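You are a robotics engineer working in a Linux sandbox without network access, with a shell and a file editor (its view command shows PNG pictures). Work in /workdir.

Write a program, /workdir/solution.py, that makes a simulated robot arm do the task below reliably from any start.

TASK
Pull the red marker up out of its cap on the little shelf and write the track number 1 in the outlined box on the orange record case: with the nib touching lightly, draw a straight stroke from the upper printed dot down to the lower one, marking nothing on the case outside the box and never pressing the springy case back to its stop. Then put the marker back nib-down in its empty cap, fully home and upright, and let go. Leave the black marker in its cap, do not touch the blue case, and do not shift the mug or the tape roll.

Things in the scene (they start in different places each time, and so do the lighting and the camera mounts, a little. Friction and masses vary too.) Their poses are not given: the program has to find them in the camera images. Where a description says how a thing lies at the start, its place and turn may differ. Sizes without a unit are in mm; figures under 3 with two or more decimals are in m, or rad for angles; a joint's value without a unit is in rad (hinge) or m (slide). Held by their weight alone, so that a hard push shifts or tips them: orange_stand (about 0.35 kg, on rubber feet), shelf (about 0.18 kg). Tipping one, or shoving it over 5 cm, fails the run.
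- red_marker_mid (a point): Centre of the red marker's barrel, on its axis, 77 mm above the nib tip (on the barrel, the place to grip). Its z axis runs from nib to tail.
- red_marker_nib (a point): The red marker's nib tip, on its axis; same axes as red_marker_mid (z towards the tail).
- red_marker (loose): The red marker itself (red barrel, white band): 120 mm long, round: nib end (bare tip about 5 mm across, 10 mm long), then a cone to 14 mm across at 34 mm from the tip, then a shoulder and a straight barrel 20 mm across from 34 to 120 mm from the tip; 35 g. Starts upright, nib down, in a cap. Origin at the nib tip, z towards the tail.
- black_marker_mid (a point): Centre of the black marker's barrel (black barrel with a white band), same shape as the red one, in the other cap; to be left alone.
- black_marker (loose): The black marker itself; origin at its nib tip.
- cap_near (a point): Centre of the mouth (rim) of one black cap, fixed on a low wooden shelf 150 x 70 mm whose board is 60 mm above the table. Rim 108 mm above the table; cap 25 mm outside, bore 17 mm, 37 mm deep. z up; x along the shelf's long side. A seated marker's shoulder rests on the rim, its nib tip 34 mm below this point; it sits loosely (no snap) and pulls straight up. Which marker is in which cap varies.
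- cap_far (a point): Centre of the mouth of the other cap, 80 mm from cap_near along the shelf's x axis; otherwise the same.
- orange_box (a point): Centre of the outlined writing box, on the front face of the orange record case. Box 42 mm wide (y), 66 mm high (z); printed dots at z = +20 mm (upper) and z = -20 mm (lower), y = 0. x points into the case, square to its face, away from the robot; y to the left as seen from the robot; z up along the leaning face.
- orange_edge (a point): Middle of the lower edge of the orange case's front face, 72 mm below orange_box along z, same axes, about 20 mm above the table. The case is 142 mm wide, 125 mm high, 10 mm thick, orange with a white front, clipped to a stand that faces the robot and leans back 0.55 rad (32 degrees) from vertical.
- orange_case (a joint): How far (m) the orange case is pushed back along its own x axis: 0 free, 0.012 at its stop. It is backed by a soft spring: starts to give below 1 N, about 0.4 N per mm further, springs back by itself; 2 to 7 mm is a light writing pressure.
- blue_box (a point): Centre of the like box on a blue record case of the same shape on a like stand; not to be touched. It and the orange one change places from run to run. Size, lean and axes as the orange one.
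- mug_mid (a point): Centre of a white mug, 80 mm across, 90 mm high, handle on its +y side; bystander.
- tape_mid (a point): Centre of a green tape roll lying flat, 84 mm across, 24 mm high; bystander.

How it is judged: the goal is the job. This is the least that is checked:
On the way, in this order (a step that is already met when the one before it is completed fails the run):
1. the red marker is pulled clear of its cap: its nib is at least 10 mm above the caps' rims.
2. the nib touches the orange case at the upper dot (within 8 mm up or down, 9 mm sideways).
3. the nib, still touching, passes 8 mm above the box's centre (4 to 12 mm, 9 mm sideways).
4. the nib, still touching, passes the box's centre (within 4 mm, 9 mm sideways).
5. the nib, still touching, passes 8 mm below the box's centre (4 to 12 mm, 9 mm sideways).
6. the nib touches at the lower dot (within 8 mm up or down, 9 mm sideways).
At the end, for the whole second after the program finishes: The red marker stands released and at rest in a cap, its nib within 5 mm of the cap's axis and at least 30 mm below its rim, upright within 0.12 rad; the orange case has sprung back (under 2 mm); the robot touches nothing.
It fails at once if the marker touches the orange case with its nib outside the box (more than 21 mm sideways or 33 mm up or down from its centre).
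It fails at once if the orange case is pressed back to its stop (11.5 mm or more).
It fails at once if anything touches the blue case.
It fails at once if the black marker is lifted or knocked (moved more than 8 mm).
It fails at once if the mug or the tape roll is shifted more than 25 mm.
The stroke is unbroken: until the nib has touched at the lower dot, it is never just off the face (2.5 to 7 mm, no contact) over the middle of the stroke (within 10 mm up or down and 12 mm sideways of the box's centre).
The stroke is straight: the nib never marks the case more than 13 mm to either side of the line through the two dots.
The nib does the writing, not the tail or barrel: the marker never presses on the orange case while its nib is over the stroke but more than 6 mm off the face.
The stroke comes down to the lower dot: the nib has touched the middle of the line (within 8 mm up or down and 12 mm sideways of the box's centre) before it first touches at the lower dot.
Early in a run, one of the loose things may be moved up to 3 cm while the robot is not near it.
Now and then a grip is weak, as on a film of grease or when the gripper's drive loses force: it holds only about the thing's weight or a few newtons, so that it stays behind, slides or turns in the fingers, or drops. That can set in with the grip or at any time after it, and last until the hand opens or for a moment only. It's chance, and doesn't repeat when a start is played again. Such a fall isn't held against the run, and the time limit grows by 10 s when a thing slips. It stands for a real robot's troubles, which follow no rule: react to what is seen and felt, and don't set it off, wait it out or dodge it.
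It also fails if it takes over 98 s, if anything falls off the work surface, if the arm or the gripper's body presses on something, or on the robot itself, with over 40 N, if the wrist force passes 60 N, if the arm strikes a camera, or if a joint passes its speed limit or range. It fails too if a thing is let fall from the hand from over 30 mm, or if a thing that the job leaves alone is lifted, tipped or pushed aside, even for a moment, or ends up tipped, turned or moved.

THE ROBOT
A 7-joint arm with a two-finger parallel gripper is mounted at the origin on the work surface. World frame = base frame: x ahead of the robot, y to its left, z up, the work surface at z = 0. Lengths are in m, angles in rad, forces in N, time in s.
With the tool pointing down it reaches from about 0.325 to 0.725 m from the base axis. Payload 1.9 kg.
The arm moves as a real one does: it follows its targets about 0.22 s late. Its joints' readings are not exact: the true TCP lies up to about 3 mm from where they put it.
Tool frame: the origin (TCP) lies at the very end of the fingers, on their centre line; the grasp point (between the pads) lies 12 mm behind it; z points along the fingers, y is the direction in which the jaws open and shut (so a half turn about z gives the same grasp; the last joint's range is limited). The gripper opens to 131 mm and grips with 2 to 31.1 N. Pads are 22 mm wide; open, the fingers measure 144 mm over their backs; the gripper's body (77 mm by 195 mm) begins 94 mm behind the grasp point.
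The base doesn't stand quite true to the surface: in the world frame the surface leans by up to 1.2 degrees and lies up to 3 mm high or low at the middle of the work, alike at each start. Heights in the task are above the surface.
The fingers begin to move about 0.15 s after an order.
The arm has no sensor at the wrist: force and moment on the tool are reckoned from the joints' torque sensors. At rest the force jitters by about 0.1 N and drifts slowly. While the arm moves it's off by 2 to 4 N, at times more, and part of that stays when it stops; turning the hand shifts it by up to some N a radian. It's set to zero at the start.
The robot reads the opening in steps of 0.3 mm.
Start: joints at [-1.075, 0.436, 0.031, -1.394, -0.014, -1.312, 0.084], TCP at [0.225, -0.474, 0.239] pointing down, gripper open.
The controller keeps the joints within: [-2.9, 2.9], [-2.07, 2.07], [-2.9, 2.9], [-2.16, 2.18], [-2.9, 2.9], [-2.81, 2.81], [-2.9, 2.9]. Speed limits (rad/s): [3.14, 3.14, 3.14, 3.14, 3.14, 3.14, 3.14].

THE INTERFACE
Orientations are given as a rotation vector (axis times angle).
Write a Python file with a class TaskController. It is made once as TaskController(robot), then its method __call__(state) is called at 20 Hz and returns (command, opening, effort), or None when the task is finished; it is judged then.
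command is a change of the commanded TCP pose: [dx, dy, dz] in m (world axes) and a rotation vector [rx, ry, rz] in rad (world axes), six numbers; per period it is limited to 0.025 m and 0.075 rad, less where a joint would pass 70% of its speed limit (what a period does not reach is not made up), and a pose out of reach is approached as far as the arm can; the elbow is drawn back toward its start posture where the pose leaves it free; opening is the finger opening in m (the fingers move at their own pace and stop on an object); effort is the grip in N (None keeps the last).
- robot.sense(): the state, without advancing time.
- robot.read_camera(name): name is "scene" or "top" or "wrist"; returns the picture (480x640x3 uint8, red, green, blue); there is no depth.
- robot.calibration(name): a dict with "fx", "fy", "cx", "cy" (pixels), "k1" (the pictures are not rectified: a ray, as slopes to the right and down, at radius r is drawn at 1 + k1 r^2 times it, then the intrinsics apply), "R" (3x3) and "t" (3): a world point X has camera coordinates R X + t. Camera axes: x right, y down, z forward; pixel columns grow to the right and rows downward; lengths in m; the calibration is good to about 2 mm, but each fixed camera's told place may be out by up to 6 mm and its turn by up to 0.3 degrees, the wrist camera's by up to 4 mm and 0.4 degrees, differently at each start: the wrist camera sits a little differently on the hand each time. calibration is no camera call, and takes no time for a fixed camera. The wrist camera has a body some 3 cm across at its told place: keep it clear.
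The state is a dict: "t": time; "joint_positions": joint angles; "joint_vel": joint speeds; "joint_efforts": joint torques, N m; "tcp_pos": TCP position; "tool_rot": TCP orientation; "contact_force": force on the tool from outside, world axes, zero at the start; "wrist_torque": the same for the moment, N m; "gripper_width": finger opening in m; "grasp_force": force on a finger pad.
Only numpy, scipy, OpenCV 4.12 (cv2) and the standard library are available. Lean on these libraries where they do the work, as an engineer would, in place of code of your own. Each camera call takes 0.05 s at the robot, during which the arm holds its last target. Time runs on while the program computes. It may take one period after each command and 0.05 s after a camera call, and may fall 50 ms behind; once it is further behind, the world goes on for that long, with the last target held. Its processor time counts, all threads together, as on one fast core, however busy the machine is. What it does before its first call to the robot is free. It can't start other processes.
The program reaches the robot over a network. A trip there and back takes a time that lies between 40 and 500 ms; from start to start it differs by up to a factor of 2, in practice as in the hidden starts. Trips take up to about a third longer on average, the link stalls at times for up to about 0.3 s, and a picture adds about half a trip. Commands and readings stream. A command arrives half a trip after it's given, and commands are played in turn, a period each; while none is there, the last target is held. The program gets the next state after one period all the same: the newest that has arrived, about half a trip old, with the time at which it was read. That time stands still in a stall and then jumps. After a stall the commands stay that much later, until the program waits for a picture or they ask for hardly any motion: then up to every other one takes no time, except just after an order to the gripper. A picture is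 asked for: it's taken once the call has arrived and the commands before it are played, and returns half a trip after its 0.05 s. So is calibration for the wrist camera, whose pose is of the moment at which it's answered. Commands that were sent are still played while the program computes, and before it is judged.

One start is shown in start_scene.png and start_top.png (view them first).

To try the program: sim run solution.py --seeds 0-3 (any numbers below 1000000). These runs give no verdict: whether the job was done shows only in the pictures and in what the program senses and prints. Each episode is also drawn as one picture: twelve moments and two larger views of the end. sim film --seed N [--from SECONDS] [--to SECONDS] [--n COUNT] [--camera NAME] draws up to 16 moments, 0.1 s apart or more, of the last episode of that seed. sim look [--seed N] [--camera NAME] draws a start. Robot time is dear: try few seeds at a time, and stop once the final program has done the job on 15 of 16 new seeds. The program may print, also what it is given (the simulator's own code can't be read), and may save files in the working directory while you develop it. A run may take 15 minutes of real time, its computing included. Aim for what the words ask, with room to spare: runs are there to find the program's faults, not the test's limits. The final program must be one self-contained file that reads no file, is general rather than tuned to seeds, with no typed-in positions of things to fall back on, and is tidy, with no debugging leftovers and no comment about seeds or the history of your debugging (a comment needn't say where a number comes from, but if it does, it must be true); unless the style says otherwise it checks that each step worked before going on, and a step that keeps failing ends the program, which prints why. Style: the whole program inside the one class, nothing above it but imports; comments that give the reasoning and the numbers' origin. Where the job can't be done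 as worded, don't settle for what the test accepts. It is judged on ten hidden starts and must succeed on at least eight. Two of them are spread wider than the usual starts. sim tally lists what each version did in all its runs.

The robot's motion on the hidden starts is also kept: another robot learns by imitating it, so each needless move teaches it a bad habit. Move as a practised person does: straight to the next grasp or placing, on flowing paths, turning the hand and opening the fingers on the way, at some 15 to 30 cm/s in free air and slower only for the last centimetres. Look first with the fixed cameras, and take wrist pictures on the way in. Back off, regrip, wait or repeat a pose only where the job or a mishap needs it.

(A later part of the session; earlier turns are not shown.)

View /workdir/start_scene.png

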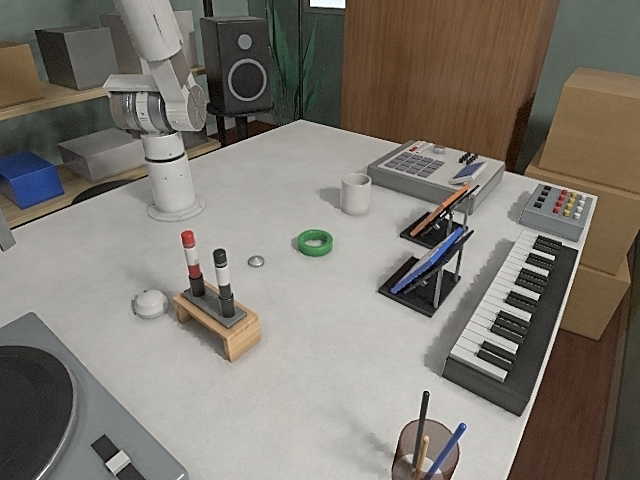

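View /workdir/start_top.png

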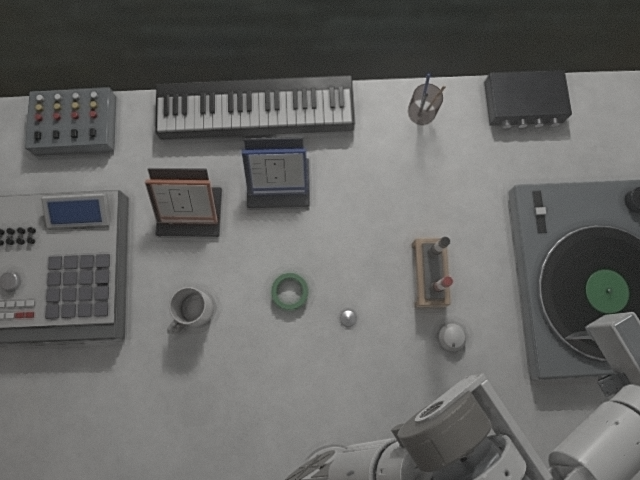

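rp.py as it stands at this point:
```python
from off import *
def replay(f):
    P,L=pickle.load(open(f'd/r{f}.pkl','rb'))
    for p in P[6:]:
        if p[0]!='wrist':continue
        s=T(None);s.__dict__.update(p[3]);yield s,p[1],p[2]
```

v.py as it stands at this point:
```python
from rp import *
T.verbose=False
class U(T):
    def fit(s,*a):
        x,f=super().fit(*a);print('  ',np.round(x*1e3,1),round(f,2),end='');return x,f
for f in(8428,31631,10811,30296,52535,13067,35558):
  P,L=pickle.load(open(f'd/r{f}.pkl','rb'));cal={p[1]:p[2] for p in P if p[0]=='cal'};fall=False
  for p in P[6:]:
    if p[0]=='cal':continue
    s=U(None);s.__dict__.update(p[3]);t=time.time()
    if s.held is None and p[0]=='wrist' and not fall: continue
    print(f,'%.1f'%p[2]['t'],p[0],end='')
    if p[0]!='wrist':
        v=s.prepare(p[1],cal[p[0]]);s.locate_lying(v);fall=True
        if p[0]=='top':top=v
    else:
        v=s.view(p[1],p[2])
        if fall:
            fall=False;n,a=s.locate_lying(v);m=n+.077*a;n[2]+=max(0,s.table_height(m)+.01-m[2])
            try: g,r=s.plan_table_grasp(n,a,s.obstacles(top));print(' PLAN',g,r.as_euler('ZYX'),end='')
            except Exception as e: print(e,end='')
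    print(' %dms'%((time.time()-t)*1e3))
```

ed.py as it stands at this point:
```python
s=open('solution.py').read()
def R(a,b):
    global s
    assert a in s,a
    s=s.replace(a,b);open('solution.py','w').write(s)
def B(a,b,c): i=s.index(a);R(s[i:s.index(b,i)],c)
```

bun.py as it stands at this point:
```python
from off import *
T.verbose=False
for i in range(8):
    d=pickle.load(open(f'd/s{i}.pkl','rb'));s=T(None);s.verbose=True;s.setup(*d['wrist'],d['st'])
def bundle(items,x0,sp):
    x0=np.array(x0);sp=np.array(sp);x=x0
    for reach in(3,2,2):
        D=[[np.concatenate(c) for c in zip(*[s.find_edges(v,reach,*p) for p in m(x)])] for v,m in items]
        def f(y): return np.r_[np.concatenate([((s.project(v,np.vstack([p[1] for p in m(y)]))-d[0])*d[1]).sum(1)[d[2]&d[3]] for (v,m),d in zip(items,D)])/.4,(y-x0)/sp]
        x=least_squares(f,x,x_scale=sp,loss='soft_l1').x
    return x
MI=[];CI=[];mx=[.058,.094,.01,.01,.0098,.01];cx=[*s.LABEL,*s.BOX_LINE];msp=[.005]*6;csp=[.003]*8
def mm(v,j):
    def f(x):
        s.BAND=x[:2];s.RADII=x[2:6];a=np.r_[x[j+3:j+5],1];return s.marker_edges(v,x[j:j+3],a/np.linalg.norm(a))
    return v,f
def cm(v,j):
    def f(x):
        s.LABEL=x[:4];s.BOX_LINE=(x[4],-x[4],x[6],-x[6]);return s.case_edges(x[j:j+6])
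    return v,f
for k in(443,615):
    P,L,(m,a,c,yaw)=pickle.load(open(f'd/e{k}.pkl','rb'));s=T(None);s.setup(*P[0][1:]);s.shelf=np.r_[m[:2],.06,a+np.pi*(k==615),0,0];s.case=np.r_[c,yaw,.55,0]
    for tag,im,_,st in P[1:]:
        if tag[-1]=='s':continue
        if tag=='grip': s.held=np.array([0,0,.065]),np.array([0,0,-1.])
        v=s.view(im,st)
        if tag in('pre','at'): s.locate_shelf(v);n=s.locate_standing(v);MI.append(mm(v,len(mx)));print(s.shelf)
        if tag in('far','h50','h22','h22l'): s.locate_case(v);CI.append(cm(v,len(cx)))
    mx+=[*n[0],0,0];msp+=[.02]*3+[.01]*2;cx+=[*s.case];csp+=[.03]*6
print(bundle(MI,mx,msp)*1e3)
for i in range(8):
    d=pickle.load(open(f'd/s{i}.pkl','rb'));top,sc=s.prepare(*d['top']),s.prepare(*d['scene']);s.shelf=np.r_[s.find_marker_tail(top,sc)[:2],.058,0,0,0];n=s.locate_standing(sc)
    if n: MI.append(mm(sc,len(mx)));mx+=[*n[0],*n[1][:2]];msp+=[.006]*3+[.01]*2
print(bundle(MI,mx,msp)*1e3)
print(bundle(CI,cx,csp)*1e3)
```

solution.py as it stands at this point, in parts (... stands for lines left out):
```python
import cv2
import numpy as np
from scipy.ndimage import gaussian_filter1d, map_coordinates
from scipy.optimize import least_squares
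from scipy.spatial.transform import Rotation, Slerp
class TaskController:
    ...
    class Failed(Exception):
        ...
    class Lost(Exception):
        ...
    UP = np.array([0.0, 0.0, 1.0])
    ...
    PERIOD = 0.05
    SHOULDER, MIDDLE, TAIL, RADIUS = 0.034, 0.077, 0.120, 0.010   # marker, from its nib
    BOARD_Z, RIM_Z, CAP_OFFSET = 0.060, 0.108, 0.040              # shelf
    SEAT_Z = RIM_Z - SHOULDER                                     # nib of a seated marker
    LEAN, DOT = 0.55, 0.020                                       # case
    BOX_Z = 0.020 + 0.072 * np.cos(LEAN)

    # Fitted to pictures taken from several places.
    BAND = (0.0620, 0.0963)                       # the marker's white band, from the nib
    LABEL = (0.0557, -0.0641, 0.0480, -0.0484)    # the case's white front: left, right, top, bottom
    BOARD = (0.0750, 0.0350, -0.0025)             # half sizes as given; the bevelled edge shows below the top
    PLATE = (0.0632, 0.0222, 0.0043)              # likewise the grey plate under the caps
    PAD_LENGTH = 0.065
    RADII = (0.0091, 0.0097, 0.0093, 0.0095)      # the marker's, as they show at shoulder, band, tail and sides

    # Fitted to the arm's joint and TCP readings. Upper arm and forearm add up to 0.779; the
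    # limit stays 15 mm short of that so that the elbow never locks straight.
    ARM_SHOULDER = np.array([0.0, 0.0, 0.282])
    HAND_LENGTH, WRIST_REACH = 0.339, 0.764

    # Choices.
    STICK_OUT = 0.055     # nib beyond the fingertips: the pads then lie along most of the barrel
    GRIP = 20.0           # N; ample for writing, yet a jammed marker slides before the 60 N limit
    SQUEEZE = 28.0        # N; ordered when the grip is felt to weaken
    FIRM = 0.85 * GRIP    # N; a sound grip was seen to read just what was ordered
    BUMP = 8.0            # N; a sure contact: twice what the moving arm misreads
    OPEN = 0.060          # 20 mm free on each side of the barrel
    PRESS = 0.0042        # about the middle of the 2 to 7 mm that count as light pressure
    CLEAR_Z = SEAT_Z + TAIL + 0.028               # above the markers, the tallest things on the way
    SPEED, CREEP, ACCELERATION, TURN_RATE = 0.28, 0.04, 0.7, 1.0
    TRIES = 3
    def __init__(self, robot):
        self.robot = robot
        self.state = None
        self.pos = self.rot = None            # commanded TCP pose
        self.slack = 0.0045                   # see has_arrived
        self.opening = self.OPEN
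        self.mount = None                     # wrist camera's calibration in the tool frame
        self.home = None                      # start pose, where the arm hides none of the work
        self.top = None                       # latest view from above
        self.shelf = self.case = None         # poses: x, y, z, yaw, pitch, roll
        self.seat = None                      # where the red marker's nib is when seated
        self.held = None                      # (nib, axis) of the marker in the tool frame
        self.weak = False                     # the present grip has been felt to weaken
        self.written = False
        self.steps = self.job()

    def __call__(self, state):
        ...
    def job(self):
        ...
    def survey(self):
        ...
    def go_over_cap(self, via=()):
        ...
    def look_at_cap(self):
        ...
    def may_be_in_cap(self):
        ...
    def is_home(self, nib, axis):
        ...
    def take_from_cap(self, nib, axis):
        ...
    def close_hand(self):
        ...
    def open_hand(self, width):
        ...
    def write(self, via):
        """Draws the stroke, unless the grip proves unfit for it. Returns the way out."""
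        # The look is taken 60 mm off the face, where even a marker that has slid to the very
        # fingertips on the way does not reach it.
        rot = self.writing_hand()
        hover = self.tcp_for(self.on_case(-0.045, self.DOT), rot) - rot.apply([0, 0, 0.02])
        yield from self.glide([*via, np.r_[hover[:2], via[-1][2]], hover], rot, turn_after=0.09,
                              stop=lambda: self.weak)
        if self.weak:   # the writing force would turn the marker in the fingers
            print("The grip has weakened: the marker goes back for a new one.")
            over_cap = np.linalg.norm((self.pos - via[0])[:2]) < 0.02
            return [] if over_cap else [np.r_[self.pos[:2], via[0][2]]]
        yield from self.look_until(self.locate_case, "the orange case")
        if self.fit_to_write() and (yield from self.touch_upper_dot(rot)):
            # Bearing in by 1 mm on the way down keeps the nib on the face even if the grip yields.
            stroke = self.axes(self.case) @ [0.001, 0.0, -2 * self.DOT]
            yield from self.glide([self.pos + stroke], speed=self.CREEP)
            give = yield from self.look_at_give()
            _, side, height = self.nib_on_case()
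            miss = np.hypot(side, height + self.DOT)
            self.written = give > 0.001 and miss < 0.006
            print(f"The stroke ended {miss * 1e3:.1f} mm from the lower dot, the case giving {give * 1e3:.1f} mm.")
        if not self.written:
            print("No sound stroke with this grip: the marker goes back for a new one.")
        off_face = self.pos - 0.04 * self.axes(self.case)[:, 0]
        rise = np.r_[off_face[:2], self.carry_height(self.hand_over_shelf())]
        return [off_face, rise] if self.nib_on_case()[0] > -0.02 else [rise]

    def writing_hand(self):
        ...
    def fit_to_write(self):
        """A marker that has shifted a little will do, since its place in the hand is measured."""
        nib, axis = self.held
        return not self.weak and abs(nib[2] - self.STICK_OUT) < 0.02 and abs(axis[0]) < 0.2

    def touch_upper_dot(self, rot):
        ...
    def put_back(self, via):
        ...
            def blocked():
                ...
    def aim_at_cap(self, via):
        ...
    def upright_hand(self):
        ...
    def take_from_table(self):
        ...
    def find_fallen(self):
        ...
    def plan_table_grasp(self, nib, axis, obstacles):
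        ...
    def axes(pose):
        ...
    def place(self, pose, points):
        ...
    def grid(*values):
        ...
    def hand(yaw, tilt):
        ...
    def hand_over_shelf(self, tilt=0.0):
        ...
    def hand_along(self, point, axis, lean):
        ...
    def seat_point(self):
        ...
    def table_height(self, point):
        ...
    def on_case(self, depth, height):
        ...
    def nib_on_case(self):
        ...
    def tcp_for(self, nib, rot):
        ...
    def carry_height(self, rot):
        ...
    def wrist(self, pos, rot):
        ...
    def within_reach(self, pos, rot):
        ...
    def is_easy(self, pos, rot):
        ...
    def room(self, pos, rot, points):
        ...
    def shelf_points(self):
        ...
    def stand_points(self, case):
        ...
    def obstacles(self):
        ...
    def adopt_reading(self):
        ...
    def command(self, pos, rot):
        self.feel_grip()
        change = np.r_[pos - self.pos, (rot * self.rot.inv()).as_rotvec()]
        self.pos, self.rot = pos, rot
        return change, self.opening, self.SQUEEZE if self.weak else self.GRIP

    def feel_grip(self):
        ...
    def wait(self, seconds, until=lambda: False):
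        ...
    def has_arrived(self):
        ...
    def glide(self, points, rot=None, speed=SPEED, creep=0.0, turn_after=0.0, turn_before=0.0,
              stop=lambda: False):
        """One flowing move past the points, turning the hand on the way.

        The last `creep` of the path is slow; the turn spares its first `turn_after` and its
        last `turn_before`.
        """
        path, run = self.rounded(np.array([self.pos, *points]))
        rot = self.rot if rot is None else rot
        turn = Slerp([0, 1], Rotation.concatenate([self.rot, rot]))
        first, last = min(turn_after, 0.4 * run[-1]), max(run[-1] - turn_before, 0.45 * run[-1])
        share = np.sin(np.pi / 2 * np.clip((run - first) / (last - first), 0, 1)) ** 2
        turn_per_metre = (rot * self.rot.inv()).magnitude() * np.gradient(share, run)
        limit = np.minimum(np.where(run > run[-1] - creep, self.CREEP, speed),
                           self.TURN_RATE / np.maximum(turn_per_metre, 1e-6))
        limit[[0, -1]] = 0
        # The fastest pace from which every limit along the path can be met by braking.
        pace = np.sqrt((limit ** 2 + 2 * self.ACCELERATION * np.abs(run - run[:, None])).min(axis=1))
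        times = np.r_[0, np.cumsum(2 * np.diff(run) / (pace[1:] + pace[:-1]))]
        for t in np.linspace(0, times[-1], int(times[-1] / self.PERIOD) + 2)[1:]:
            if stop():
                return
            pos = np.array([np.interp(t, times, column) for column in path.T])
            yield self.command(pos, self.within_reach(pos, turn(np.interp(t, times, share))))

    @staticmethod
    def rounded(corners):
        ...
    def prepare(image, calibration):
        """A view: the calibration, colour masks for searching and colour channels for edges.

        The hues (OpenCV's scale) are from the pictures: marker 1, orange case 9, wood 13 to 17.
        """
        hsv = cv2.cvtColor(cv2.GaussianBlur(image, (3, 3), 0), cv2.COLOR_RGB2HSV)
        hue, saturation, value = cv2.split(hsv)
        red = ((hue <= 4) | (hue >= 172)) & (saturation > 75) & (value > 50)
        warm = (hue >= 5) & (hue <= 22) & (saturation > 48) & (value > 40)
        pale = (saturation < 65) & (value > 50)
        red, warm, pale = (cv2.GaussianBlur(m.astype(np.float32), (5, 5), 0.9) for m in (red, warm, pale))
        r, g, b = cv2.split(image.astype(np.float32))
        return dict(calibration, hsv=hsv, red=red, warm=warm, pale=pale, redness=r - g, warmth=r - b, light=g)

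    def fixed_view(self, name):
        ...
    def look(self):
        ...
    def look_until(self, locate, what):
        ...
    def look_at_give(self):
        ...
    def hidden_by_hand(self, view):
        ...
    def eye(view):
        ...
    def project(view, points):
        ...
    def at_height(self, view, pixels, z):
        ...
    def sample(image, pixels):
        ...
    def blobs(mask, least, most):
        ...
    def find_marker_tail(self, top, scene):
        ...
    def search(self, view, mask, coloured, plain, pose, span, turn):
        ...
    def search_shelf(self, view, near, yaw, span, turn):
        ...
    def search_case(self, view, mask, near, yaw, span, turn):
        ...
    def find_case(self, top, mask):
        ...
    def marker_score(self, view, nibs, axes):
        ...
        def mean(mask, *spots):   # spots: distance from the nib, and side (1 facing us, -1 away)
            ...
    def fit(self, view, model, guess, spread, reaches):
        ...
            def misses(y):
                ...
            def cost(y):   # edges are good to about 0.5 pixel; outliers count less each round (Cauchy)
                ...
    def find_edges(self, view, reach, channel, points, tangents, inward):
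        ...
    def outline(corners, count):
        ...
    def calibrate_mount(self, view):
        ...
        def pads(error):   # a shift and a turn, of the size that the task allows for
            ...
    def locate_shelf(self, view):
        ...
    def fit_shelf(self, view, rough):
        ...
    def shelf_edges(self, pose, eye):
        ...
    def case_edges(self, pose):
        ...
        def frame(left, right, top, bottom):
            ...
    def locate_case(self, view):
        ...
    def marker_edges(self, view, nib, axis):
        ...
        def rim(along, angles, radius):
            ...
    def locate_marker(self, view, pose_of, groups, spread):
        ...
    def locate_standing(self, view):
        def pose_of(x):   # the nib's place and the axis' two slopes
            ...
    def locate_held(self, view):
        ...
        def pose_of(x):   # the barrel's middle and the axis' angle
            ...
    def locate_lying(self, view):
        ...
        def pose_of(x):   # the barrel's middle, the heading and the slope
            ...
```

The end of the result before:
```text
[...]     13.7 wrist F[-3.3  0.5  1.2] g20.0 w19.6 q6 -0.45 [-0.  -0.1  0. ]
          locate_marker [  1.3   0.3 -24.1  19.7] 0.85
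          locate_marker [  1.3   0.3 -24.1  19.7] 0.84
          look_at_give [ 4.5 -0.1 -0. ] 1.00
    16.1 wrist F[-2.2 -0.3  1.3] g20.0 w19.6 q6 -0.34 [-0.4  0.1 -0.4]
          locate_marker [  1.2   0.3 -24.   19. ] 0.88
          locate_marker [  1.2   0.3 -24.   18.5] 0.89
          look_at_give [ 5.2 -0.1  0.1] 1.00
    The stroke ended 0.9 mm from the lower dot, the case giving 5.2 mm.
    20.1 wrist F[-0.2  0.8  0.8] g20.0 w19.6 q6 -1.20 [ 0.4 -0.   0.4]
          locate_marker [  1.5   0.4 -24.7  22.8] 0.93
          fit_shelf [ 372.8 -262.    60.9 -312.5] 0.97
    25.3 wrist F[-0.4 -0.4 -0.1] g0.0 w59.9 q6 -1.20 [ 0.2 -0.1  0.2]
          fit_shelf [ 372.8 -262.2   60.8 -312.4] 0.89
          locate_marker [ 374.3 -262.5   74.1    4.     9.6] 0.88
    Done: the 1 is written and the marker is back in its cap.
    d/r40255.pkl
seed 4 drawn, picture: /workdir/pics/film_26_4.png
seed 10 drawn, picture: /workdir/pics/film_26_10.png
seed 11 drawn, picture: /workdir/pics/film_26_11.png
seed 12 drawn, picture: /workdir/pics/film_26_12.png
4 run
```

```bash
cd /workdir; cat > v.py <<'E'
from rp import *
P,L=pickle.load(open(f'd/r12784.pkl','rb'));g=0
for st,p,op in L:
    if abs(st['grasp_force']-g)>.7: g=st['grasp_force'];print(' %.2f g%.1f w%.1f'%(st['t'],g,st['gripper_width']*1e3),st['tcp_pos'],p)
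E
python3 v.py
```

View /workdir/pics/film_26_11.png

```text
 6.80 g20.0 w19.6 [ 0.4386 -0.2198  0.1289] [ 0.4388 -0.2199  0.1304]
 7.02 g6.3 w19.9 [ 0.4387 -0.2199  0.1289] [ 0.4388 -0.2199  0.1507]
 7.04 g2.6 w19.9 [ 0.4387 -0.2199  0.1289] [ 0.4388 -0.2199  0.1515]
 7.09 g1.1 w19.9 [ 0.4388 -0.2199  0.1289] [ 0.4388 -0.22    0.1538]
 7.42 g28.0 w19.3 [ 0.4384 -0.2197  0.1316] [ 0.4387 -0.2202  0.1996]
 11.27 g20.0 w19.6 [ 0.4378 -0.2203  0.1311] [ 0.4378 -0.2203  0.1312]
 11.42 g0.0 w21.0 [ 0.4377 -0.2203  0.131 ] [ 0.4378 -0.2203  0.1312]
 15.29 g20.0 w19.6 [ 0.4383 -0.2206  0.1289] [ 0.4383 -0.2206  0.1301]
 16.68 g11.2 w19.6 [ 0.4448 -0.1781  0.284 ] [ 0.4659 -0.01    0.292 ]
 16.72 g2.9 w19.9 [ 0.4462 -0.1677  0.2872] [ 0.4657 -0.0109  0.292 ]
 16.77 g1.9 w19.9 [ 0.4476 -0.1546  0.2896] [ 0.4654 -0.0133  0.292 ]
 16.84 g20.0 w19.6 [ 0.4502 -0.1347  0.2915] [ 0.4649 -0.0175  0.292 ]
 17.04 g28.0 w19.3 [ 0.4573 -0.0797  0.2934] [ 0.4588 -0.0637  0.292 ]
 21.66 g20.0 w19.6 [ 0.4379 -0.2207  0.1345] [ 0.4379 -0.2207  0.1342]
 21.82 g0.0 w22.9 [ 0.438  -0.2208  0.1345] [ 0.4379 -0.2207  0.1342]
 25.64 g20.0 w19.6 [ 0.4381 -0.2209  0.1286] [ 0.4379 -0.2209  0.1298]
 40.80 g0.0 w20.1 [ 0.4377 -0.2212  0.1285] [ 0.4373 -0.2212  0.1281]
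```

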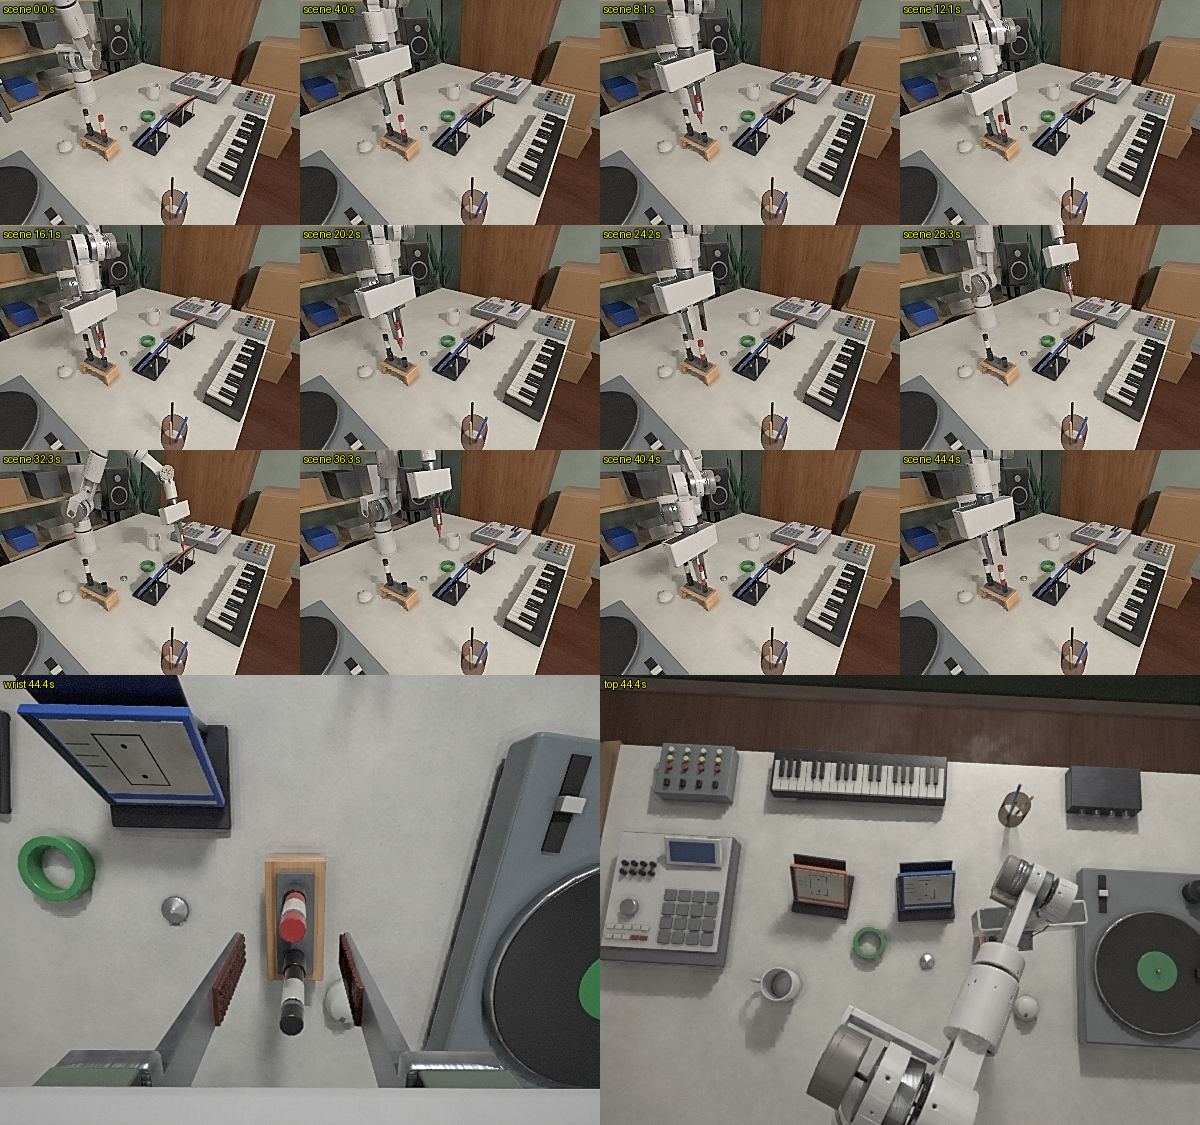

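```bash
cd /workdir; python3 - <<'E'
from ed import *
R("        self.weak = False                     # the present grip has been felt to weaken\n","        self.firm_at = 0.0                    # when the grip was last felt to be sound\n")
R("        self.opening = self.OPEN\n        self.mount","        self.opening, self.effort = self.OPEN, self.GRIP\n        self.mount")
B("        return change, self.opening","    def wait(",'''        return change, self.opening, self.effort

    def feel_grip(self):
        """Notices empty fingers, and squeezes harder from the moment that the pads' force sags."""
        if self.held is None:
            self.effort = self.GRIP
        elif self.state["gripper_width"] < self.RADIUS:
            raise self.Lost
        elif self.state["grasp_force"] < self.FIRM:
            self.effort = self.SQUEEZE
            return
        self.firm_at = self.state["t"]

    def grip_is_weak(self):
        """A passing sag is no reason to turn back: the next picture shows whether the marker has moved."""
        return self.state["grasp_force"] < self.FIRM and self.state["t"] - self.firm_at > 0.6

''')
R("stop=lambda: self.weak)","stop=self.grip_is_weak)")
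R("        yield from self.glide([*via, np.r_[hover[:2], via[-1][2]], hover], rot, turn_after=0.09,\n                              stop=self.grip_is_weak)\n        if self.weak:","        there = yield from self.glide([*via, np.r_[hover[:2], via[-1][2]], hover], rot, turn_after=0.09,\n                                      stop=self.grip_is_weak)\n        if not there:")
R("            if stop():\n                return\n","            if stop():\n                return False\n")
R("turn(np.interp(t, times, share))))\n","turn(np.interp(t, times, share))))\n        return True\n")
R("last `turn_before`.\n","last `turn_before`. Returns False if `stop` cut it short.\n")
R("return not self.weak and","return not self.grip_is_weak() and")
R("taken 60 mm off the face","taken some 80 mm off the face");R("rot.apply([0, 0, 0.02])","rot.apply([0, 0, 0.045])")
R("Upper arm and forearm add up to 0.779;","Upper arm and forearm add up to 0.779;")
R("    # Fitted to pictures taken from several places.","    # Sizes that the description leaves out, fitted to camera pictures.")
E
sed -n 1,300p solution.py; awk 'length>120' solution.py; sim run solution.py --seeds 100-105
```

```text
import cv2
import numpy as np
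from scipy.ndimage import gaussian_filter1d, map_coordinates
from scipy.optimize import least_squares
from scipy.spatial.transform import Rotation, Slerp


class TaskController:
    """Takes the red marker from its cap, writes a 1 on the orange case and puts it back.

    The force reading is off by as much as the writing force (2 to 4 N), so the job is done by
    sight. The fixed cameras say roughly where things are; wrist pictures on the way in fix them
    to about a millimetre by fitting their known outlines. Marker and target are measured in
    the same picture, so the arm's own error drops out, and the writing pressure is read off as
    the distance by which the case is seen to give.

    The job is one generator that yields a command per period. Lengths are in m.
    """

    class Failed(Exception):
        """The job cannot go on."""

    class Lost(Exception):
        """The marker is not between the fingers."""

    UP = np.array([0.0, 0.0, 1.0])

    # From the task's description.
    PERIOD = 0.05
    SHOULDER, MIDDLE, TAIL, RADIUS = 0.034, 0.077, 0.120, 0.010   # marker, from its nib
    BOARD_Z, RIM_Z, CAP_OFFSET = 0.060, 0.108, 0.040              # shelf
    SEAT_Z = RIM_Z - SHOULDER                                     # nib of a seated marker
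    LEAN, DOT = 0.55, 0.020                                       # case
    BOX_Z = 0.020 + 0.072 * np.cos(LEAN)

    # Sizes that the description leaves out, fitted to camera pictures.
    BAND = (0.0620, 0.0963)                       # the marker's white band, from the nib
    LABEL = (0.0557, -0.0641, 0.0480, -0.0484)    # the case's white front: left, right, top, bottom
    BOARD = (0.0750, 0.0350, -0.0025)             # half sizes as given; the bevelled edge shows below the top
    PLATE = (0.0632, 0.0222, 0.0043)              # likewise the grey plate under the caps
    PAD_LENGTH = 0.065
    RADII = (0.0091, 0.0097, 0.0093, 0.0095)      # the marker's, as they show at shoulder, band, tail and sides

    # Fitted to the arm's joint and TCP readings. Upper arm and forearm add up to 0.779; the
    # limit stays 15 mm short of that so that the elbow never locks straight.
    ARM_SHOULDER = np.array([0.0, 0.0, 0.282])
    HAND_LENGTH, WRIST_REACH = 0.339, 0.764

    # Choices.
    STICK_OUT = 0.055     # nib beyond the fingertips: the pads then lie along most of the barrel
    GRIP = 20.0           # N; ample for writing, yet a jammed marker slides before the 60 N limit
    SQUEEZE = 28.0        # N; ordered when the grip is felt to weaken
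    FIRM = 0.85 * GRIP    # N; a sound grip was seen to read just what was ordered
    BUMP = 8.0            # N; a sure contact: twice what the moving arm misreads
    OPEN = 0.060          # 20 mm free on each side of the barrel
    PRESS = 0.0042        # about the middle of the 2 to 7 mm that count as light pressure
    CLEAR_Z = SEAT_Z + TAIL + 0.028               # above the markers, the tallest things on the way
    SPEED, CREEP, ACCELERATION, TURN_RATE = 0.28, 0.04, 0.7, 1.0
    TRIES = 3

    def __init__(self, robot):
        self.robot = robot
        self.state = None
        self.pos = self.rot = None            # commanded TCP pose
        self.slack = 0.0045                   # see has_arrived
        self.opening, self.effort = self.OPEN, self.GRIP
        self.mount = None                     # wrist camera's calibration in the tool frame
        self.home = None                      # start pose, where the arm hides none of the work
        self.top = None                       # latest view from above
        self.shelf = self.case = None         # poses: x, y, z, yaw, pitch, roll
        self.seat = None                      # where the red marker's nib is when seated
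        self.held = None                      # (nib, axis) of the marker in the tool frame
        self.firm_at = 0.0                    # when the grip was last felt to be sound
        self.written = False
        self.steps = self.job()

    def __call__(self, state):
        self.state = state
        try:
            return next(self.steps, None)
        except self.Failed as reason:
            print(f"Giving up: {reason}.")
            return None

    # ------------------------------------------------------------------ the job

    def job(self):
        """Every mishap is mended the same way: back into the cap, and take it afresh."""
        self.survey()
        yield from self.go_over_cap()
        at_cap = True
        for _ in range(2 * self.TRIES):
            try:
                standing = (yield from self.look_at_cap()) if at_cap else None
                if standing is None:
                    way_out = yield from self.take_from_table()
                elif self.written and self.is_home(*standing):
                    print("Done: the 1 is written and the marker is back in its cap.")
                    return
                elif self.state["t"] > 80:   # a whole round takes about 20 s of the 98
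                    raise self.Failed("there is no time left for another try")
                else:
                    way_out = yield from self.take_from_cap(*standing)
                    if not self.written:
                        way_out = yield from self.write(way_out)
                yield from self.put_back(way_out)
                at_cap = True
            except self.Lost:
                print("The marker has slipped out of the fingers.")
                self.held, self.opening = None, self.OPEN
                at_cap = self.may_be_in_cap()
                if at_cap:
                    yield from self.go_over_cap()
        raise self.Failed("still not finished after taking the marker six times")

    def survey(self):
        """Rough places from the fixed cameras; the wrist camera's true place from the fingers."""
        self.adopt_reading()
        self.home = self.pos, self.rot
        top, scene = self.fixed_view("top"), self.fixed_view("scene")
        self.top = top
        tail = self.find_marker_tail(top, scene)
        self.shelf, shelf_score = self.search_shelf(top, tail, 0.0, 0.008, np.pi)
        self.case, case_score = self.find_case(top, top["warm"])
        if shelf_score < 0.25 or case_score < 0.3:
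            raise self.Failed("the shelf or the orange case is not to be seen from above")
        told = self.robot.calibration("wrist")
        self.mount = dict(told, R=told["R"] @ self.rot.as_matrix(), t=told["R"] @ self.pos + told["t"])
        self.calibrate_mount(self.prepare(self.robot.read_camera("wrist"), self.mount))

    def go_over_cap(self, via=()):
        """To just above the marker's tail, the jaws across the shelf."""
        over = np.r_[self.seat_point()[:2], self.CLEAR_Z]
        if not via and self.pos[2] < self.CLEAR_Z and np.linalg.norm((over - self.pos)[:2]) > 0.02:
            via = [np.r_[self.pos[:2], self.CLEAR_Z + 0.015]]
        straight = np.linalg.norm(via[0] - self.pos) if via else 0.0
        yield from self.glide([*via, over], self.hand_over_shelf(), turn_after=straight)

    def look_at_cap(self):
        """The (nib, axis) of the marker standing in its cap, or None if the cap is empty."""
        view = yield from self.look_until(self.locate_shelf, "the shelf")
        standing = self.locate_standing(view)
        if standing and (self.seat is None or self.is_home(*standing)):
            self.seat = standing[0] + self.SHOULDER * (standing[1] - self.UP)
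        return standing

    def may_be_in_cap(self):
        """True if the hand is still over the cap, or the scene camera sees red where the tail belongs."""
        seat = self.seat_point()
        if np.linalg.norm((self.state["tcp_pos"] - seat)[:2]) < 0.04:
            return True
        scene = self.fixed_view("scene")
        near_tail = seat + (self.TAIL - 0.008) * self.UP + self.grid(*[[-0.006, 0, 0.006]] * 3)
        return self.sample(scene["red"], self.project(scene, near_tail)).mean() > 0.25

    def is_home(self, nib, axis):
        """The task's own bounds: 5 mm off the cap's axis, 4 mm high, 0.12 rad of tilt."""
        off = nib - self.seat_point()
        return np.linalg.norm(off[:2]) < 0.005 and off[2] < 0.004 and axis[2] > np.cos(0.12)

    def take_from_cap(self, nib, axis):
        """Grips the barrel from above, in line with the fingers. Returns the way up and out."""
        rot = self.hand_over_shelf()
        grasp = nib + self.MIDDLE * axis - (self.MIDDLE - self.STICK_OUT) * self.UP
        above_tail = np.r_[grasp[:2], nib[2] + self.TAIL + 0.008]
        yield from self.glide([above_tail, grasp], rot, creep=0.005)
        yield from self.close_hand()
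        self.held = np.array([0.0, 0.0, self.STICK_OUT]), np.array([0.0, 0.0, -1.0])
        return [np.r_[grasp[:2], self.carry_height(rot)]]

    def close_hand(self):
        """Closes on the barrel; a grip that stays far below the ordered force is taken again."""
        yield from self.wait(0.2)   # the arm's lag
        for _ in range(self.TRIES):
            self.opening = 0.0
            yield from self.wait(2.5, lambda: self.state["gripper_width"] < 2 * self.RADIUS + 0.002)
            firm = yield from self.wait(0.6, lambda: self.state["grasp_force"] > self.FIRM)
            if self.state["gripper_width"] < self.RADIUS:
                raise self.Lost
            if firm:
                return
            print("The grip is weak: taking it again.")
            yield from self.open_hand(0.035)
        raise self.Failed("the gripper does not build up its force")

    def open_hand(self, width):
        self.held, self.opening = None, width
        if not (yield from self.wait(2.5, lambda: self.state["gripper_width"] > 0.028)):
            raise self.Failed("the fingers do not open")

    def write(self, via):
        """Draws the stroke, unless the grip proves unfit for it. Returns the way out."""
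        # The look is taken some 80 mm off the face, where even a marker that has slid to the very
        # fingertips on the way does not reach it.
        rot = self.writing_hand()
        hover = self.tcp_for(self.on_case(-0.045, self.DOT), rot) - rot.apply([0, 0, 0.045])
        there = yield from self.glide([*via, np.r_[hover[:2], via[-1][2]], hover], rot, turn_after=0.09,
                                      stop=self.grip_is_weak)
        if not there:   # the writing force would turn the marker in the fingers
            print("The grip has weakened: the marker goes back for a new one.")
            over_cap = np.linalg.norm((self.pos - via[0])[:2]) < 0.02
            return [] if over_cap else [np.r_[self.pos[:2], via[0][2]]]
        yield from self.look_until(self.locate_case, "the orange case")
        if self.fit_to_write() and (yield from self.touch_upper_dot(rot)):
            # Bearing in by 1 mm on the way down keeps the nib on the face even if the grip yields.
            stroke = self.axes(self.case) @ [0.001, 0.0, -2 * self.DOT]
            yield from self.glide([self.pos + stroke], speed=self.CREEP)
            give = yield from self.look_at_give()
            _, side, height = self.nib_on_case()
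            miss = np.hypot(side, height + self.DOT)
            self.written = give > 0.001 and miss < 0.006
            print(f"The stroke ended {miss * 1e3:.1f} mm from the lower dot, the case giving {give * 1e3:.1f} mm.")
        if not self.written:
            print("No sound stroke with this grip: the marker goes back for a new one.")
        off_face = self.pos - 0.04 * self.axes(self.case)[:, 0]
        rise = np.r_[off_face[:2], self.carry_height(self.hand_over_shelf())]
        return [off_face, rise] if self.nib_on_case()[0] > -0.02 else [rise]

    def writing_hand(self):
        """Leans the marker toward the face, as far as the arm can without straightening its wrist.

        That is 0.3 rad for a near case and 0.55 for a far one: 49 to 63 degrees to the face.
        """
        tilt = np.interp(np.linalg.norm(self.case[:2]), [0.55, 0.72], [0.3, 0.55])
        return self.hand(self.case[3], tilt)

    def fit_to_write(self):
        """A marker that has shifted a little will do, since its place in the hand is measured."""
        nib, axis = self.held
        return not self.grip_is_weak() and abs(nib[2] - self.STICK_OUT) < 0.02 and abs(axis[0]) < 0.2

    def touch_upper_dot(self, rot):
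        """Sets the nib on the dot, square to the face, and trims the pressure by the case's give."""
        before, inward = self.held[0], self.axes(self.case)[:, 0]
        touch = self.tcp_for(self.on_case(self.PRESS, self.DOT), rot)
        yield from self.glide([touch - 0.025 * inward, touch], rot, creep=0.010)
        for _ in range(self.TRIES):
            give = yield from self.look_at_give()
            if np.linalg.norm(self.held[0] - before) > 0.003 or not self.fit_to_write():
                return False
            if abs(give - self.PRESS) < 0.0018:
                return True
            yield from self.glide([self.pos + min(self.PRESS - give, self.PRESS) * inward], speed=self.CREEP)
        return False

    def put_back(self, via):
        """Lowers the marker into its cap, however it sits in the hand, and rises off it."""
        for _ in range(self.TRIES):
            rot = yield from self.aim_at_cap(via)
            # It is sent 2 mm short of home, about the measuring error, so as not to lean on the shelf.
            seated = self.tcp_for(self.seat_point() + 0.002 * self.UP, rot)
            mouth = seated + (self.SHOULDER + 0.016) * self.UP
            rest = self.state["contact_force"][2]

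            def blocked():
                return self.state["contact_force"][2] - rest > self.BUMP

            yield from self.glide([mouth, seated], rot, speed=0.12, creep=0.02,
                                  turn_before=self.SHOULDER, stop=blocked)
            yield from self.wait(1.5, lambda: blocked() or self.has_arrived())
            if not blocked() or self.state["tcp_pos"][2] - seated[2] < 0.004:
                yield from self.open_hand(self.OPEN)
                back = -rot.apply(self.UP)
                yield from self.go_over_cap([seated + 0.06 * back + 0.04 * self.UP] if back[2] < 0.95 else [])
                return
            print("The nib has caught on the cap: aiming again.")
            via = []
        raise self.Failed("the marker does not go into its cap")

    def aim_at_cap(self, via):
        """Brings the nib over the cap and looks. Returns the hand's turn that holds the marker upright."""
        rot = self.upright_hand()
        for _ in range(self.TRIES):
            # High enough to clear the rim even if the marker has slid to the fingertips on the way.
            hover = self.tcp_for(self.seat_point() + (self.SHOULDER + 0.02) * self.UP, rot)
            hover[2] = max(hover[2], self.RIM_Z + self.TAIL)
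            if via:
                yield from self.glide([*via, np.r_[hover[:2], self.carry_height(rot)], hover], rot,
                                      turn_after=0.6 * np.linalg.norm(via[0] - self.pos), turn_before=0.03)
            else:
                yield from self.glide([hover], rot)
            view = yield from self.look()
            # The cap is taken to be where the marker came out, unless the shelf is seen to have
            # moved. Its outline can be told only from above.
            if self.rot.apply(self.UP)[2] < -0.99:
                self.locate_shelf(view)
            via, before, rot = [], rot, self.upright_hand()
            if (rot * before.inv()).magnitude() < 0.15:   # small enough to put right on the way down
                return rot
        raise self.Failed("the marker keeps turning in the fingers")

    def upright_hand(self):
        """The hand's turn that holds the marker upright over the cap."""
        nib, axis = self.held
        tilt = np.arctan2(axis[0], -axis[2])
        if abs(tilt) < 0.3:
            return self.hand_over_shelf(tilt)
        # A steeply tilted hand needs room beside the cap: of the headings that have it, take
        # the one nearest to the present turn.
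        options = [self.hand(yaw, tilt) for yaw in np.radians(np.arange(0, 360, 10))]
        slips = self.grid(np.arange(-0.02, 0.021, 0.002), [0], np.arange(-0.04, 0.061, 0.004), np.arange(-0.9, 0.91, 0.06))
seed 100: ran (23.94 s, 0.15 s of it while the program computed)
  peaks (forces smoothed over 0.04 s; joint_speed as a share of its limit): {'wrist_N': 2.67, 'joint_speed': 0.32}
  printed:
    The stroke ended 1.0 mm from the lower dot, the case giving 4.9 mm.
    Done: the 1 is written and the marker is back in its cap.
seed 101: ran (27.52 s, 0.23 s of it while the program computed)
  peaks (forces smoothed over 0.04 s; joint_speed as a share of its limit): {'wrist_N': 1.99, 'joint_speed': 0.48}
  printed:
    The stroke ended 0.6 mm from the lower dot, the case giving 4.8 mm.
    Done: the 1 is written and the marker is back in its cap.
seed 102: ran (28.31 s, 0.05 s of it while the program computed)
  peaks (forces smoothed over 0.04 s; joint_speed as a share of its limit): {'wrist_N': 2.18, 'joint_speed': 0.33}
  printed:
    The stroke ended 0.4 mm from the lower dot, the case giving 4.6 mm.
    Done: the 1 is written and the marker is back in its cap.
seed 103: ran (25.51 s, 0.17 s of it while the program computed)
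  peaks (forces smoothed over 0.04 s; joint_speed as a share of its limit): {'wrist_N': 5.0, 'joint_speed': 0.3}
  printed:
    The stroke ended 0.9 mm from the lower dot, the case giving 4.9 mm.
    Done: the 1 is written and the marker is back in its cap.
seed 104: ran (25.59 s, 0.1 s of it while the program computed)
  peaks (forces smoothed over 0.04 s; joint_speed as a share of its limit): {'wrist_N': 7.11, 'joint_speed': 0.35}
  printed:
    The stroke ended 0.4 mm from the lower dot, the case giving 4.8 mm.
    Done: the 1 is written and the marker is back in its cap.
seed 105: ran (25.39 s, 0.18 s of it while the program computed)
  peaks (forces smoothed over 0.04 s; joint_speed as a share of its limit): {'wrist_N': 2.22, 'joint_speed': 0.27}
  printed:
    The stroke ended 1.0 mm from the lower dot, the case giving 4.6 mm.
    Done: the 1 is written and the marker is back in its cap.
seed 100 drawn, picture: /workdir/pics/film_32_100.png
seed 101 drawn, picture: /workdir/pics/film_32_101.png
seed 102 drawn, picture: /workdir/pics/film_32_102.png
seed 103 drawn, picture: /workdir/pics/film_32_103.png
seed 104 drawn, picture: /workdir/pics/film_32_104.png
seed 105 drawn, picture: /workdir/pics/film_32_105.png
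6 run
```

```bash
cd /workdir; python3 - <<'E'
from ed import *
R("        nib, axis = self.held\n        tilt =","        _, axis = self.held\n        tilt =")
R("0.061, 0.004), np.arange(-0.9","0.061, 0.004),\n                          np.arange(-0.9")
E
cat > v.py <<'E'
from rp import *
G=[(1,1,1),(.6,.6,.6),(1.35,1.35,1.35),(1.08,1,.9),(.92,1,1.08),(.96,1.05,.96),(1.04,.95,1.04)]
g=lambda im,k:np.clip(im*np.array(k),0,255).astype(np.uint8)
T.verbose=False
for k in G:
    o=[]
    for i in range(8):
        d=pickle.load(open(f'd/s{i}.pkl','rb'));s=TaskController(None)
        def go(k):
            top,sc=s.prepare(g(d['top'][0],k),d['top'][1]),s.prepare(g(d['scene'][0],k),d['scene'][1])
            return s.search_shelf(top,s.find_marker_tail(top,sc),0,.008,np.pi),s.find_case(top,top['warm'])
        try:
            a,b=go(G[0]),go(k);o.append('%.2f/%.2f/%d'%(b[0][1],b[1][1],1e3*max(np.linalg.norm(x[0][:2]-y[0][:2]) for x,y in zip(a,b))))
        except Exception as e:o.append('FAIL')
    bad=n=0
    for f in(12784,21185,40255,13067,31631,10811):
        for j,(s,im,st) in enumerate(replay(f)):
            v=s.view(g(im,k),st);n+=1
            if s.held is None: bad+=not(s.locate_shelf(v) and s.locate_standing(v))
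            elif np.linalg.norm(st['tcp_pos'][:2]-s.shelf[:2])>.1: bad+=not s.locate_case(v)
    print(k,o,bad,n)
E
python3 v.py
```

```text
(1, 1, 1) ['0.80/0.87/0', '0.55/0.84/0', '0.77/0.89/0', '0.75/0.86/0', '0.76/0.88/0', '0.78/0.84/0', '0.67/0.86/0', '0.77/0.86/0'] 0 51
(0.6, 0.6, 0.6) ['0.80/0.87/1', '0.58/0.84/1', '0.79/0.88/1', '0.76/0.88/1', '0.84/0.86/2', '0.70/0.70/2', '0.65/0.85/1', '0.75/0.85/1'] 0 51
(1.35, 1.35, 1.35) ['0.81/0.87/0', '0.56/0.84/2', '0.76/0.88/1', '0.75/0.86/0', '0.76/0.87/1', '0.77/0.85/1', '0.66/0.87/0', '0.78/0.86/0'] 0 51
The marker cannot be made out in the hand: going by its last known place.
The marker cannot be made out in the hand: going by its last known place.
(1.08, 1, 0.9) ['0.14/0.32/740', '0.14/0.34/161', '0.15/0.32/250', '0.19/0.40/740', '0.21/0.47/270', '0.15/0.35/320', '0.16/0.49/1028', '0.15/0.32/187'] 24 51
The marker cannot be made out in the hand: going by its last known place.
The marker cannot be made out in the hand: going by its last known place.
(0.92, 1, 1.08) ['0.11/0.35/29', '0.01/0.43/10', '0.02/0.15/10', '0.06/0.09/22', '0.19/0.12/413', '0.01/0.15/23', '0.00/0.10/82', '0.09/0.09/30'] 1 51
The marker cannot be made out in the hand: going by its last known place.
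The marker cannot be made out in the hand: going by its last known place.
The marker cannot be made out in the hand: going by its last known place.
The marker cannot be made out in the hand: going by its last known place.
The marker cannot be made out in the hand: going by its last known place.
The marker cannot be made out in the hand: going by its last known place.
(0.96, 1.05, 0.96) ['FAIL', 'FAIL', 'FAIL', 'FAIL', 'FAIL', 'FAIL', 'FAIL', '0.42/0.85/2'] 12 51
(1.04, 0.95, 1.04) ['0.56/0.19/381', '0.50/0.17/288', '0.57/0.22/489', '0.66/0.23/352', '0.52/0.21/363', '0.69/0.20/233', 'FAIL', '0.73/0.28/356'] 0 51
```

```bash
cd /workdir; python3 - <<'E'
from ed import *
R('''        hsv = cv2.cvtColor(cv2.GaussianBlur(image''','''        # The brighter half of every picture is mostly grey table, which gives the light's tint.
        pixels = image[::8, ::8].reshape(-1, 3) + 1.0
        grey = pixels.mean(axis=1)
        tint = np.median((pixels / grey[:, None])[grey >= np.median(grey)], axis=0)
        image = cv2.transform(image, np.diag(1 / tint))
        hsv = cv2.cvtColor(cv2.GaussianBlur(image''')
E
python3 v.py
cat > hook2.txt <<'E'
T2=TaskController
class TaskController(T2):
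    def __call__(s,st):
        if s.n and not s.done: st=dict(st,grasp_force=20.)
        return super().__call__(st)
E
sed -i 's/22 if mode/30 if mode/' hook.txt
(cat solution.py wrap.txt hook.txt hook2.txt; echo "MODE={10811:'stay',50124:'dropcase'}") > dev.py; sim run dev.py --seeds 2-3 | grep -v "calibrate\|fit_shelf"
```

```text
(1, 1, 1) ['0.74/0.86/0', '0.40/0.79/0', '0.68/0.90/0', '0.56/0.75/0', '0.62/0.80/0', '0.52/0.83/0', '0.46/0.87/0', '0.76/0.79/0'] 0 51
(0.6, 0.6, 0.6) ['0.75/0.85/0', '0.42/0.80/3', '0.68/0.88/1', '0.58/0.77/1', '0.72/0.81/0', '0.49/0.41/22', '0.47/0.82/2', '0.72/0.79/0'] 0 51
(1.35, 1.35, 1.35) ['0.75/0.85/1', '0.41/0.80/3', '0.69/0.90/1', '0.56/0.75/1', '0.64/0.82/1', '0.55/0.83/1', '0.46/0.86/0', '0.76/0.79/2'] 0 51
(1.08, 1, 0.9) ['0.75/0.86/0', '0.39/0.79/1', '0.70/0.90/0', '0.57/0.75/1', '0.65/0.82/1', '0.58/0.84/1', '0.49/0.87/2', '0.77/0.80/2'] 0 51
(0.92, 1, 1.08) ['0.73/0.85/0', '0.39/0.79/0', '0.68/0.90/0', '0.56/0.51/16', '0.63/0.80/1', '0.56/0.84/1', '0.46/0.86/1', '0.76/0.80/0'] 0 51
(0.96, 1.05, 0.96) ['0.73/0.85/1', '0.41/0.79/2', '0.70/0.90/0', '0.58/0.76/1', '0.65/0.82/1', '0.59/0.83/1', '0.47/0.86/2', '0.77/0.79/2'] 0 51
(1.04, 0.95, 1.04) ['0.73/0.85/0', '0.39/0.79/6', '0.68/0.90/0', '0.57/0.75/1', '0.64/0.82/0', '0.59/0.84/3', '0.47/0.88/2', '0.76/0.79/2'] 0 51
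seed 2: stopped at 10.40 s: the force at the wrist passed 60 N (10.4 s, 0.12 s of it while the program computed)
  peaks (forces smoothed over 0.04 s; joint_speed as a share of its limit): {'wrist_N': 61.5, 'joint_speed': 0.2}
  printed:
    4.4 wrist F[0.1 0.3 1.6] g0.0 w59.9 q6 -1.32 [ 0.3 -2.8  2.2]
          locate_marker [ 503.3 -247.6   74.1   10.1    6.3] 0.86
    The grip has weakened: the marker goes back for a new one.
    9.2 wrist F[ 0.4  0.5 -0.3] g7.4 w19.9 q6 -1.33 [-0.2  0.2 -0.2]
          locate_marker [  0.7   0.3 -22.7  19. ] 0.95
    The nib has caught on the cap: aiming again.
seed 3: ran (31.53 s, 0.25 s of it while the program computed)
  peaks (forces smoothed over 0.04 s; joint_speed as a share of its limit): {'wrist_N': 3.4, 'joint_speed': 0.34}
  printed:
    4.4 wrist F[-3.  -0.3 -1.7] g0.0 w59.9 q6 -1.29 [ 0.3 -2.8  2.2]
          locate_marker [ 438.5 -310.2   73.6    7.3    4.7] 0.86
    The marker has slipped out of the fingers.
    8.9 scene F[-1.9  0.3 -2.1] g0.0 w0.6 q6 -0.59 [-1.8  1.3  6.7]
    11.7 wrist F[-1.4  0.3 -1.4] g0.0 w59.9 q6 -1.29 [ 0.2 -0.1  0.1]
          locate_marker [ 439.  -309.8   73.3    5.2    5.2] 0.88
    17.5 wrist F[-2.7 -0.1 -1.4] g20.0 w19.6 q6 -0.53 [-0.2  0.1 -0.1]
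          locate_marker [  1.2   0.2 -24.3  17.9] 0.84
          locate_marker [  1.1   0.2 -24.1  17.3] 0.84
          locate_case [737.8 -53.   74.7 137.  573.6  -3.6] 1.00
    19.7 wrist F[-3.7  0.  -0.5] g20.0 w19.6 q6 -0.46 [-0.1  0.1  0. ]
          locate_marker [  1.2   0.3 -24.3  25.4] 0.99
          look_at_give [ 4.1 -0.4  0.8] 1.00
    21.8 wrist F[-3.1 -0.6  0.6] g20.0 w19.6 q6 -0.36 [ 0.  -0.2 -0.1]
          locate_marker [  1.1   0.3 -24.2  21.2] 0.95
          look_at_give [ 5.  -0.5  0.7] 0.99
    The stroke ended 0.4 mm from the lower dot, the case giving 5.0 mm.
    25.5 wrist F[-1.6  0.1 -1.6] g20.0 w19.6 q6 -1.28 [ 0.   0.  -0.3]
          locate_marker [  1.3   0.2 -24.7  24.2] 0.93
    30.0 wrist F[-1.6  0.2 -1.3] g0.0 w59.9 q6 -1.29 [-0.   0.   0.3]
          locate_marker [ 438.9 -309.7   73.7    5.5    5.9] 0.86
    Done: the 1 is written and the marker is back in its cap.
    d/r10811.pkl
seed 2 drawn, picture: /workdir/pics/film_34_2.png
seed 3 drawn, picture: /workdir/pics/film_34_3.png
2 run
```

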